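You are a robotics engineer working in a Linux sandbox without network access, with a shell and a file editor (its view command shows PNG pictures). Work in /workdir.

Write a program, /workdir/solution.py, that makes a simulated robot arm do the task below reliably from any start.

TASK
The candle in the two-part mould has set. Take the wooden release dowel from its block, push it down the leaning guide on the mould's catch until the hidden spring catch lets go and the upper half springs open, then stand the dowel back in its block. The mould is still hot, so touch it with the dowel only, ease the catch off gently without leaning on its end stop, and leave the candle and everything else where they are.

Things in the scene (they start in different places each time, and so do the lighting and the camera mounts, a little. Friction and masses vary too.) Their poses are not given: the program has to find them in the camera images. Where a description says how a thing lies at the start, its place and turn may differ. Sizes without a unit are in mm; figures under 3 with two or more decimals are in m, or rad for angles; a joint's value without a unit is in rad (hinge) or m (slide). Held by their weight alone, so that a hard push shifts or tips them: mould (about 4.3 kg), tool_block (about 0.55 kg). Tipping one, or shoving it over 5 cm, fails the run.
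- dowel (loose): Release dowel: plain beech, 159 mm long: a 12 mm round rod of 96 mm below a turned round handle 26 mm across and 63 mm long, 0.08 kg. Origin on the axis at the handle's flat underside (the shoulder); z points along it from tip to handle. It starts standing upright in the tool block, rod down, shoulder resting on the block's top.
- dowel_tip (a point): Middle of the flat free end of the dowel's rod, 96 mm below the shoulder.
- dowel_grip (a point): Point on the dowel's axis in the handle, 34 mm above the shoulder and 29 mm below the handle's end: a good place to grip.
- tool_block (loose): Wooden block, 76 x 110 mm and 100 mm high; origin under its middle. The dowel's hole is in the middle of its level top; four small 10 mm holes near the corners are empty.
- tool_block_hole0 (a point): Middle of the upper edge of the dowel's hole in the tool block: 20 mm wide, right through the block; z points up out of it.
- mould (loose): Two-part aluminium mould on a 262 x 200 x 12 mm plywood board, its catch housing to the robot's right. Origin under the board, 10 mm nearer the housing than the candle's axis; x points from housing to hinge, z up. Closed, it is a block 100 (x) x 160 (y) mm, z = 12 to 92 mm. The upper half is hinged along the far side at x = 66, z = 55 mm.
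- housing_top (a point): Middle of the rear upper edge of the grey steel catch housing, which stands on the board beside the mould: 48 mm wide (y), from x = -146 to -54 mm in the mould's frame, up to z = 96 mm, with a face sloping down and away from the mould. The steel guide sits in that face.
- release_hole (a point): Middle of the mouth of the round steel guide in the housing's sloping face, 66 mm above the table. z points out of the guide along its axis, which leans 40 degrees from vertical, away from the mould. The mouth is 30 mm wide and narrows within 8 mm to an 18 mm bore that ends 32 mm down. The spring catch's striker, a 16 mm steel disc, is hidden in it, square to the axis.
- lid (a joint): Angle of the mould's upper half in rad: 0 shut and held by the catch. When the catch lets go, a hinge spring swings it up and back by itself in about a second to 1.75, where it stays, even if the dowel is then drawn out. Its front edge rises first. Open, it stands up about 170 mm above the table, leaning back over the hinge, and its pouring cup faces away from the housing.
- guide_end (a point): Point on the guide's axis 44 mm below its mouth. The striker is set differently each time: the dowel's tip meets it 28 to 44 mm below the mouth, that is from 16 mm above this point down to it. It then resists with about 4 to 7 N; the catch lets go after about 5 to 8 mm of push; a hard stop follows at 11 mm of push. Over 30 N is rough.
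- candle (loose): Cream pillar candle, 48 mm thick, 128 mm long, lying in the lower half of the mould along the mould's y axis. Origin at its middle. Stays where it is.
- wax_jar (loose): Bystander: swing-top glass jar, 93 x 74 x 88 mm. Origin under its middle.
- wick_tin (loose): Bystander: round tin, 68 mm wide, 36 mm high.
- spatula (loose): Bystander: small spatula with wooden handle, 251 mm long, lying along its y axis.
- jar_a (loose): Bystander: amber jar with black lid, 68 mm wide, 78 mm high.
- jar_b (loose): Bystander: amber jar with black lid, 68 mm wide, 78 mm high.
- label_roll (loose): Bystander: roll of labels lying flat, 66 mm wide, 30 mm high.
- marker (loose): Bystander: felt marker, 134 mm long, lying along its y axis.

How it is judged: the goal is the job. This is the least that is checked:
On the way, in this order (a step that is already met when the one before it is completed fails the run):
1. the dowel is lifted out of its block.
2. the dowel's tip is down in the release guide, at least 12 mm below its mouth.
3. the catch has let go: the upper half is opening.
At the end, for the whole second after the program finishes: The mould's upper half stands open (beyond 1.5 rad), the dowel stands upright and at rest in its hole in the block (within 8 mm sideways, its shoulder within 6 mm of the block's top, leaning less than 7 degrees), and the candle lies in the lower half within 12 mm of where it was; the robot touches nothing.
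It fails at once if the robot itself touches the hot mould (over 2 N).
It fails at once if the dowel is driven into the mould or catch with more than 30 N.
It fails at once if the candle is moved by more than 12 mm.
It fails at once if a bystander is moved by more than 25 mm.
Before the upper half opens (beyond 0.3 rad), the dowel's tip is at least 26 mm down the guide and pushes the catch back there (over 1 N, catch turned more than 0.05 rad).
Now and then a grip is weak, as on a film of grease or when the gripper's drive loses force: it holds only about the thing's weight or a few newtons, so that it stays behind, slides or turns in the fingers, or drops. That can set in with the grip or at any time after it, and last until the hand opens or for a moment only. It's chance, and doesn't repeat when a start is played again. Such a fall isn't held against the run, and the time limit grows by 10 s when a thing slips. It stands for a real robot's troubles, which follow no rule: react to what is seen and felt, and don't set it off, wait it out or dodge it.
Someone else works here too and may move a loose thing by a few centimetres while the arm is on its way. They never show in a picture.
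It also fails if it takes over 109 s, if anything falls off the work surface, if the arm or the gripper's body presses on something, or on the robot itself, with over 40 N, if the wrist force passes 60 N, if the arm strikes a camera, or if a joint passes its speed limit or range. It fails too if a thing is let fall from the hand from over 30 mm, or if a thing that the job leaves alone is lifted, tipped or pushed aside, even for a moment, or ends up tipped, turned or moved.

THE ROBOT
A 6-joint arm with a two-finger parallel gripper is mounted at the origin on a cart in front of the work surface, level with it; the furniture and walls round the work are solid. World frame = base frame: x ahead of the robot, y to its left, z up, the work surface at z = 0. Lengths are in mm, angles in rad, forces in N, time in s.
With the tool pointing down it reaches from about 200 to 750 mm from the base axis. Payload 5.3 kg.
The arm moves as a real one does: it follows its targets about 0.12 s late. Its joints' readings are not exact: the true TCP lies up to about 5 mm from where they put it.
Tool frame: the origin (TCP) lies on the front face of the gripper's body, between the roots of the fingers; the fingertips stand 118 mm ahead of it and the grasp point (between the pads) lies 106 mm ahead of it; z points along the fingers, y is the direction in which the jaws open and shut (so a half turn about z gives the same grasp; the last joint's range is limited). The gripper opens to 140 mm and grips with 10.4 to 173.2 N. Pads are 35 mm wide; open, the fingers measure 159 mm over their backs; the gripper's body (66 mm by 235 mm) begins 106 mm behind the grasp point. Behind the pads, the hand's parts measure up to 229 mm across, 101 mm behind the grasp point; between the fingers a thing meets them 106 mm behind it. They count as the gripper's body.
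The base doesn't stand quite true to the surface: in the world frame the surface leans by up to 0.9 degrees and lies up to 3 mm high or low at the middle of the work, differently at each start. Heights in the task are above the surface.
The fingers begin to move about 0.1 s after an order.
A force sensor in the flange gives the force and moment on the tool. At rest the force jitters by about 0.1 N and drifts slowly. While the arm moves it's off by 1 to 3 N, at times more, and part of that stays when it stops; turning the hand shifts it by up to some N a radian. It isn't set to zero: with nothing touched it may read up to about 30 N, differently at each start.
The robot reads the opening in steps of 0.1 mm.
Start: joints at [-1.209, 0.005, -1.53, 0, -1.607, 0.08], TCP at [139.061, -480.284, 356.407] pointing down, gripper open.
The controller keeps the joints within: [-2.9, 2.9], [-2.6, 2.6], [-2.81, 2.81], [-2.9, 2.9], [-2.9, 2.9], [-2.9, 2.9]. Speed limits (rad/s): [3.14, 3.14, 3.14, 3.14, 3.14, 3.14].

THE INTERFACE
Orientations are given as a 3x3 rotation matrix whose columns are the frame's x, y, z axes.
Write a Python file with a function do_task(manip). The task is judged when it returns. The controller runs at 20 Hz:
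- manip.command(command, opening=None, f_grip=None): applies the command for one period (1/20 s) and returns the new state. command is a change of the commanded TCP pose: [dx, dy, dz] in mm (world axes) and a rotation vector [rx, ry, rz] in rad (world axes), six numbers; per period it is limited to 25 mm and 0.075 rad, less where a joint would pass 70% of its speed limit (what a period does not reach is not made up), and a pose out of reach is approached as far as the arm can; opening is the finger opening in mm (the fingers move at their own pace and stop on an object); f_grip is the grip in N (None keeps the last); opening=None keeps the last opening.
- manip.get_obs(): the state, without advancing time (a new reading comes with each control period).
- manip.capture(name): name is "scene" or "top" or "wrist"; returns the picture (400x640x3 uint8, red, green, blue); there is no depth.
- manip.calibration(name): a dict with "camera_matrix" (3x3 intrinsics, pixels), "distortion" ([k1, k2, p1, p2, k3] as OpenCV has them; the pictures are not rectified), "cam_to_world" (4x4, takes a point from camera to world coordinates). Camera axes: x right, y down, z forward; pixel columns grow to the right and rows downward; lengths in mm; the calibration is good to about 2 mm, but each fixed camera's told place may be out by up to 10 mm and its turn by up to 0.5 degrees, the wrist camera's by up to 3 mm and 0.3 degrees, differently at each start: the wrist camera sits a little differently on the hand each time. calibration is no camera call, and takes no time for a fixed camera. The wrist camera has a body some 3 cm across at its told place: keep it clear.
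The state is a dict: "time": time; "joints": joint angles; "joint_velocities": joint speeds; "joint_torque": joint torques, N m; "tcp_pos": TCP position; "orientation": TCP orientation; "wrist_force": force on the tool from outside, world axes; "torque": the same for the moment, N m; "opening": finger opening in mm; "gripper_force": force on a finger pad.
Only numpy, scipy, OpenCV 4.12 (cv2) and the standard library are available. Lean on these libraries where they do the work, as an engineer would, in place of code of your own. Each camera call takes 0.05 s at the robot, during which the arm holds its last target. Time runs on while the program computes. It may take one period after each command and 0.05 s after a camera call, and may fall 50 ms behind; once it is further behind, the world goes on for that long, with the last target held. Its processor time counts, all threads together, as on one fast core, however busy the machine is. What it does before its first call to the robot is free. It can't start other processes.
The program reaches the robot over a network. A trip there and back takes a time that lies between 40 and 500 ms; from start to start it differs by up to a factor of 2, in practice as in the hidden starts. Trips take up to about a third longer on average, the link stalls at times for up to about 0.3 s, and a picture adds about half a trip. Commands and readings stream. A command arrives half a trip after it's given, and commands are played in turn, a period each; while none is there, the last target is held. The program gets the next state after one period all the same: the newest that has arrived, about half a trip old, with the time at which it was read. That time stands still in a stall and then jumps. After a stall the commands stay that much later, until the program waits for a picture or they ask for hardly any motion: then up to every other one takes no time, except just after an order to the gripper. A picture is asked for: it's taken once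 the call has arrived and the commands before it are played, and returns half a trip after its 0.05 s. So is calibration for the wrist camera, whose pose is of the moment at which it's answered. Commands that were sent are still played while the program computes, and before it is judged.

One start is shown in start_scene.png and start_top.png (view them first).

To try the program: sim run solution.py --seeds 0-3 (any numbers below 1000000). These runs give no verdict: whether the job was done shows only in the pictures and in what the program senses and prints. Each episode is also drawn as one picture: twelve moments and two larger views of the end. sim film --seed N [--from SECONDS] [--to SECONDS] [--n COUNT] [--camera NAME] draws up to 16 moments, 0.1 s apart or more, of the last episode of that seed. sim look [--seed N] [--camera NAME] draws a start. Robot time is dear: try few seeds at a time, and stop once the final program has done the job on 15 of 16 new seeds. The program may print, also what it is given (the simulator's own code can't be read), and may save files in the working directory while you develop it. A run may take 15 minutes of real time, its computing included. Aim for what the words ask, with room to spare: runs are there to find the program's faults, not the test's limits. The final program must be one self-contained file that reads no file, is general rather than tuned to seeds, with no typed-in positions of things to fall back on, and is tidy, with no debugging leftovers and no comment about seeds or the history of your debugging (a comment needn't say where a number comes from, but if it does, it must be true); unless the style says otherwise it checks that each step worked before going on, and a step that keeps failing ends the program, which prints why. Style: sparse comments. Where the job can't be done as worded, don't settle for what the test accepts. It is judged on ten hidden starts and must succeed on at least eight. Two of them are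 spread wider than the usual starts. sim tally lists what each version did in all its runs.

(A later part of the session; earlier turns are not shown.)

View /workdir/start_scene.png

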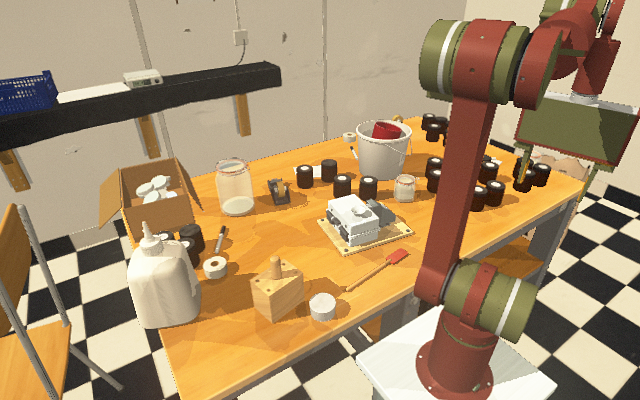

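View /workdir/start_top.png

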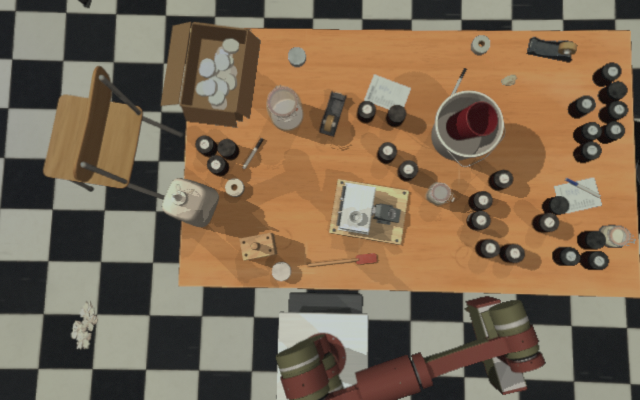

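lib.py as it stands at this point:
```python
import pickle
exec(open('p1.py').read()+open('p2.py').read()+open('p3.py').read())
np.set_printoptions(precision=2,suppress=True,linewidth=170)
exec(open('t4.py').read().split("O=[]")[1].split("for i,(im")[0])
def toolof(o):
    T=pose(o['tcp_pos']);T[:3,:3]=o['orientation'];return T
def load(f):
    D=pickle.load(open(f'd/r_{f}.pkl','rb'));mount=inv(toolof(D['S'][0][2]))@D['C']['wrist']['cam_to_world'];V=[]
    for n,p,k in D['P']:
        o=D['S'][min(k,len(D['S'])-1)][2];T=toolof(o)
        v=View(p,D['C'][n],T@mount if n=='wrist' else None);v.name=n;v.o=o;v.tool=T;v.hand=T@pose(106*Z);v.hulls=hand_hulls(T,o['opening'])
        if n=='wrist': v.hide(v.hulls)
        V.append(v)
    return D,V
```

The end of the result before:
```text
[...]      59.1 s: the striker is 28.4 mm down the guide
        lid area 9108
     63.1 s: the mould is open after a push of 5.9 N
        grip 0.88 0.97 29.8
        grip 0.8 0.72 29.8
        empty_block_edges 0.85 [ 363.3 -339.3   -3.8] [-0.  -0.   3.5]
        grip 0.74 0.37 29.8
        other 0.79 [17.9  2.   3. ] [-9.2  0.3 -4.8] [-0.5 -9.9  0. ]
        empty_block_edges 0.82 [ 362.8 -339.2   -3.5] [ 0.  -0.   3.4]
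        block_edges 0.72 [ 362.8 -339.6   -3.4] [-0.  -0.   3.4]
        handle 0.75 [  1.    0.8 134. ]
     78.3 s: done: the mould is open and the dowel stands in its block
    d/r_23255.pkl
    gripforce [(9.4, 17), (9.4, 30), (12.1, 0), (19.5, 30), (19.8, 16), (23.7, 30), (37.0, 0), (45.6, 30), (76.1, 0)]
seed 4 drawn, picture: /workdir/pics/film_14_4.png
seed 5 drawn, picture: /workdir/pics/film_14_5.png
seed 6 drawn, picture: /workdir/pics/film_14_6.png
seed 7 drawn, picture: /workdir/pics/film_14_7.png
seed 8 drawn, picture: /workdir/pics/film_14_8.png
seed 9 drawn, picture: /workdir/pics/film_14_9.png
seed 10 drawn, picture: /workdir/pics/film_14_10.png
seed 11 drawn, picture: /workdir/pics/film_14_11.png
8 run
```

```bash
cd /workdir; cat > t7.py <<'E'
from lib import *
for f,rs in ((69495,[(9.3,12.6)]),(62286,[(8.7,10.2)]),(23255,[(11.3,12.8),(19.3,20.2),(23.4,24)])):
    D,V=load(f);print(f)
    for a,b in rs:
        for _,_,o in [s for s in D['S'] if a<s[2]['time']<b][::2]: print('  %.2f'%o['time'],'%.1f %.1f'%(o['opening'],o['gripper_force']),round(o['tcp_pos'][2]),o['wrist_force'])
O=[]
for f,ks in((37260,(6,7,8)),(38999,(2,6,7)),(23255,(2,5,6)),(62286,(1,2,3))):
    D,V=load(f);W=[v for v in V if v.name=='wrist']
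    O+=[draw(W[k],[],235,0,130,335,2) for k in ks]
cv2.imwrite('m.png',np.vstack([np.hstack(O[:6]),np.hstack(O[6:])]))
E
python3 t7.py
```

View /workdir/m.png

```text
69495
  9.31 115.2 0.0 222 [-1.67  2.48 -2.21]
  9.49 65.4 0.0 222 [-1.56  2.69 -2.19]
  9.61 30.5 0.0 222 [-1.61  2.44 -2.44]
  9.67 25.3 29.8 222 [-1.33  2.4  -2.88]
  9.77 25.3 29.8 222 [-1.62  2.53 -2.9 ]
  9.91 25.3 29.8 222 [-1.48  2.47 -3.07]
  10.02 25.3 29.8 222 [-1.37  2.46 -3.12]
  10.09 25.3 29.8 222 [-1.38  2.38 -2.83]
  10.16 25.3 29.8 222 [-1.34  2.74 -3.  ]
  10.28 25.3 29.8 222 [-1.37  2.51 -2.85]
  10.38 25.3 29.8 222 [-1.32  2.52 -2.7 ]
  10.46 25.3 29.8 222 [-1.55  2.66 -3.02]
  10.62 25.3 29.8 223 [-1.39  2.55 -5.77]
  10.68 25.3 29.8 229 [-2.51  2.27 -4.44]
  10.78 25.3 29.8 240 [-1.41  1.74 -4.67]
  10.92 25.3 29.8 258 [-1.52  2.72 -4.38]
  11.02 25.3 29.8 270 [-1.38  2.8  -3.07]
  11.12 25.3 29.8 282 [-2.29  2.49 -3.13]
  11.21 25.3 29.8 292 [-2.05  2.37 -3.58]
  11.32 25.3 29.8 303 [-1.95  2.61 -4.54]
  11.42 25.3 29.8 314 [-2.01  2.56 -4.01]
  11.51 25.3 29.8 324 [-0.93  3.06 -4.27]
  11.59 25.6 5.3 333 [-1.72  2.59 -3.68]
  12.38 0.5 0.0 352 [-1.25  2.53 -2.88]
  12.47 0.5 0.0 352 [-1.44  2.71 -3.05]
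  12.57 0.5 0.0 352 [-1.48  2.62 -3.04]
62286
  8.71 75.3 0.0 222 [-5.99  1.79  3.29]
  8.80 48.0 0.0 222 [-6.13  2.02  3.03]
  8.93 25.5 29.7 222 [-6.65  1.91  2.46]
  9.04 25.5 29.7 222 [-5.81  2.05  2.1 ]
  9.13 25.6 6.8 222 [-6.08  1.69  2.63]
  9.23 25.6 4.9 222 [-6.1   1.62  2.81]
  9.34 25.6 4.9 222 [-6.02  1.42  2.53]
  9.39 25.6 4.9 222 [-6.02  1.46  2.72]
  9.53 25.6 4.9 222 [-6.09  1.45  3.16]
  9.64 25.6 4.9 222 [-6.02  1.51  2.76]
  9.70 25.7 4.9 223 [-5.67  2.03  0.23]
  9.75 25.7 4.9 225 [-6.47  1.18 -0.41]
  9.89 25.3 30.0 242 [-6.38  2.17  1.24]
  10.01 25.3 30.0 257 [-6.36  1.61  1.5 ]
  10.12 25.3 30.0 270 [-6.06  1.49  1.91]
  10.17 25.3 30.0 276 [-5.94  1.76  1.72]
23255
  11.34 25.5 29.8 338 [-3.08  7.48 -4.86]
  12.07 10.3 0.0 348 [-3.38  7.27 -5.12]
  12.17 1.3 0.0 348 [-3.02  7.2  -4.9 ]
  12.26 0.5 0.0 348 [-3.18  6.92 -5.04]
  12.33 0.5 0.0 348 [-3.01  7.   -5.01]
  12.45 0.5 0.0 348 [-3.14  7.25 -4.83]
  12.57 0.5 0.0 348 [-3.13  7.23 -4.96]
  12.67 0.5 0.0 348 [-3.25  6.91 -6.17]
  12.77 0.5 0.0 350 [-3.07  7.04 -6.01]
  19.35 58.0 0.0 218 [-3.36  7.2  -4.4 ]
  19.43 33.0 0.7 218 [-2.74  7.23 -4.81]
  19.53 25.3 29.8 218 [-3.21  7.24 -4.75]
  19.60 25.3 29.8 218 [-3.61  7.44 -5.22]
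  19.75 25.5 16.1 218 [-3.38  6.98 -4.41]
  19.84 25.5 15.9 218 [-3.54  7.18 -4.43]
  19.94 25.5 15.9 218 [-3.26  7.12 -4.57]
  20.03 25.5 15.9 218 [-3.34  7.01 -4.55]
  20.06 25.5 15.9 218 [-3.25  7.25 -4.55]
  20.15 25.5 15.9 218 [-3.48  7.05 -4.47]
  23.43 25.5 15.9 356 [-3.63  6.62 -4.3 ]
  23.53 25.5 15.9 355 [-3.16  7.51 -5.29]
  23.63 25.5 15.9 354 [-4.99  6.79 -4.63]
  23.73 25.3 30.0 353 [-3.52  6.96 -4.94]
  23.77 25.3 30.0 352 [-5.46  6.27 -3.88]
  23.87 25.3 30.0 351 [-4.41  6.02 -3.05]
```

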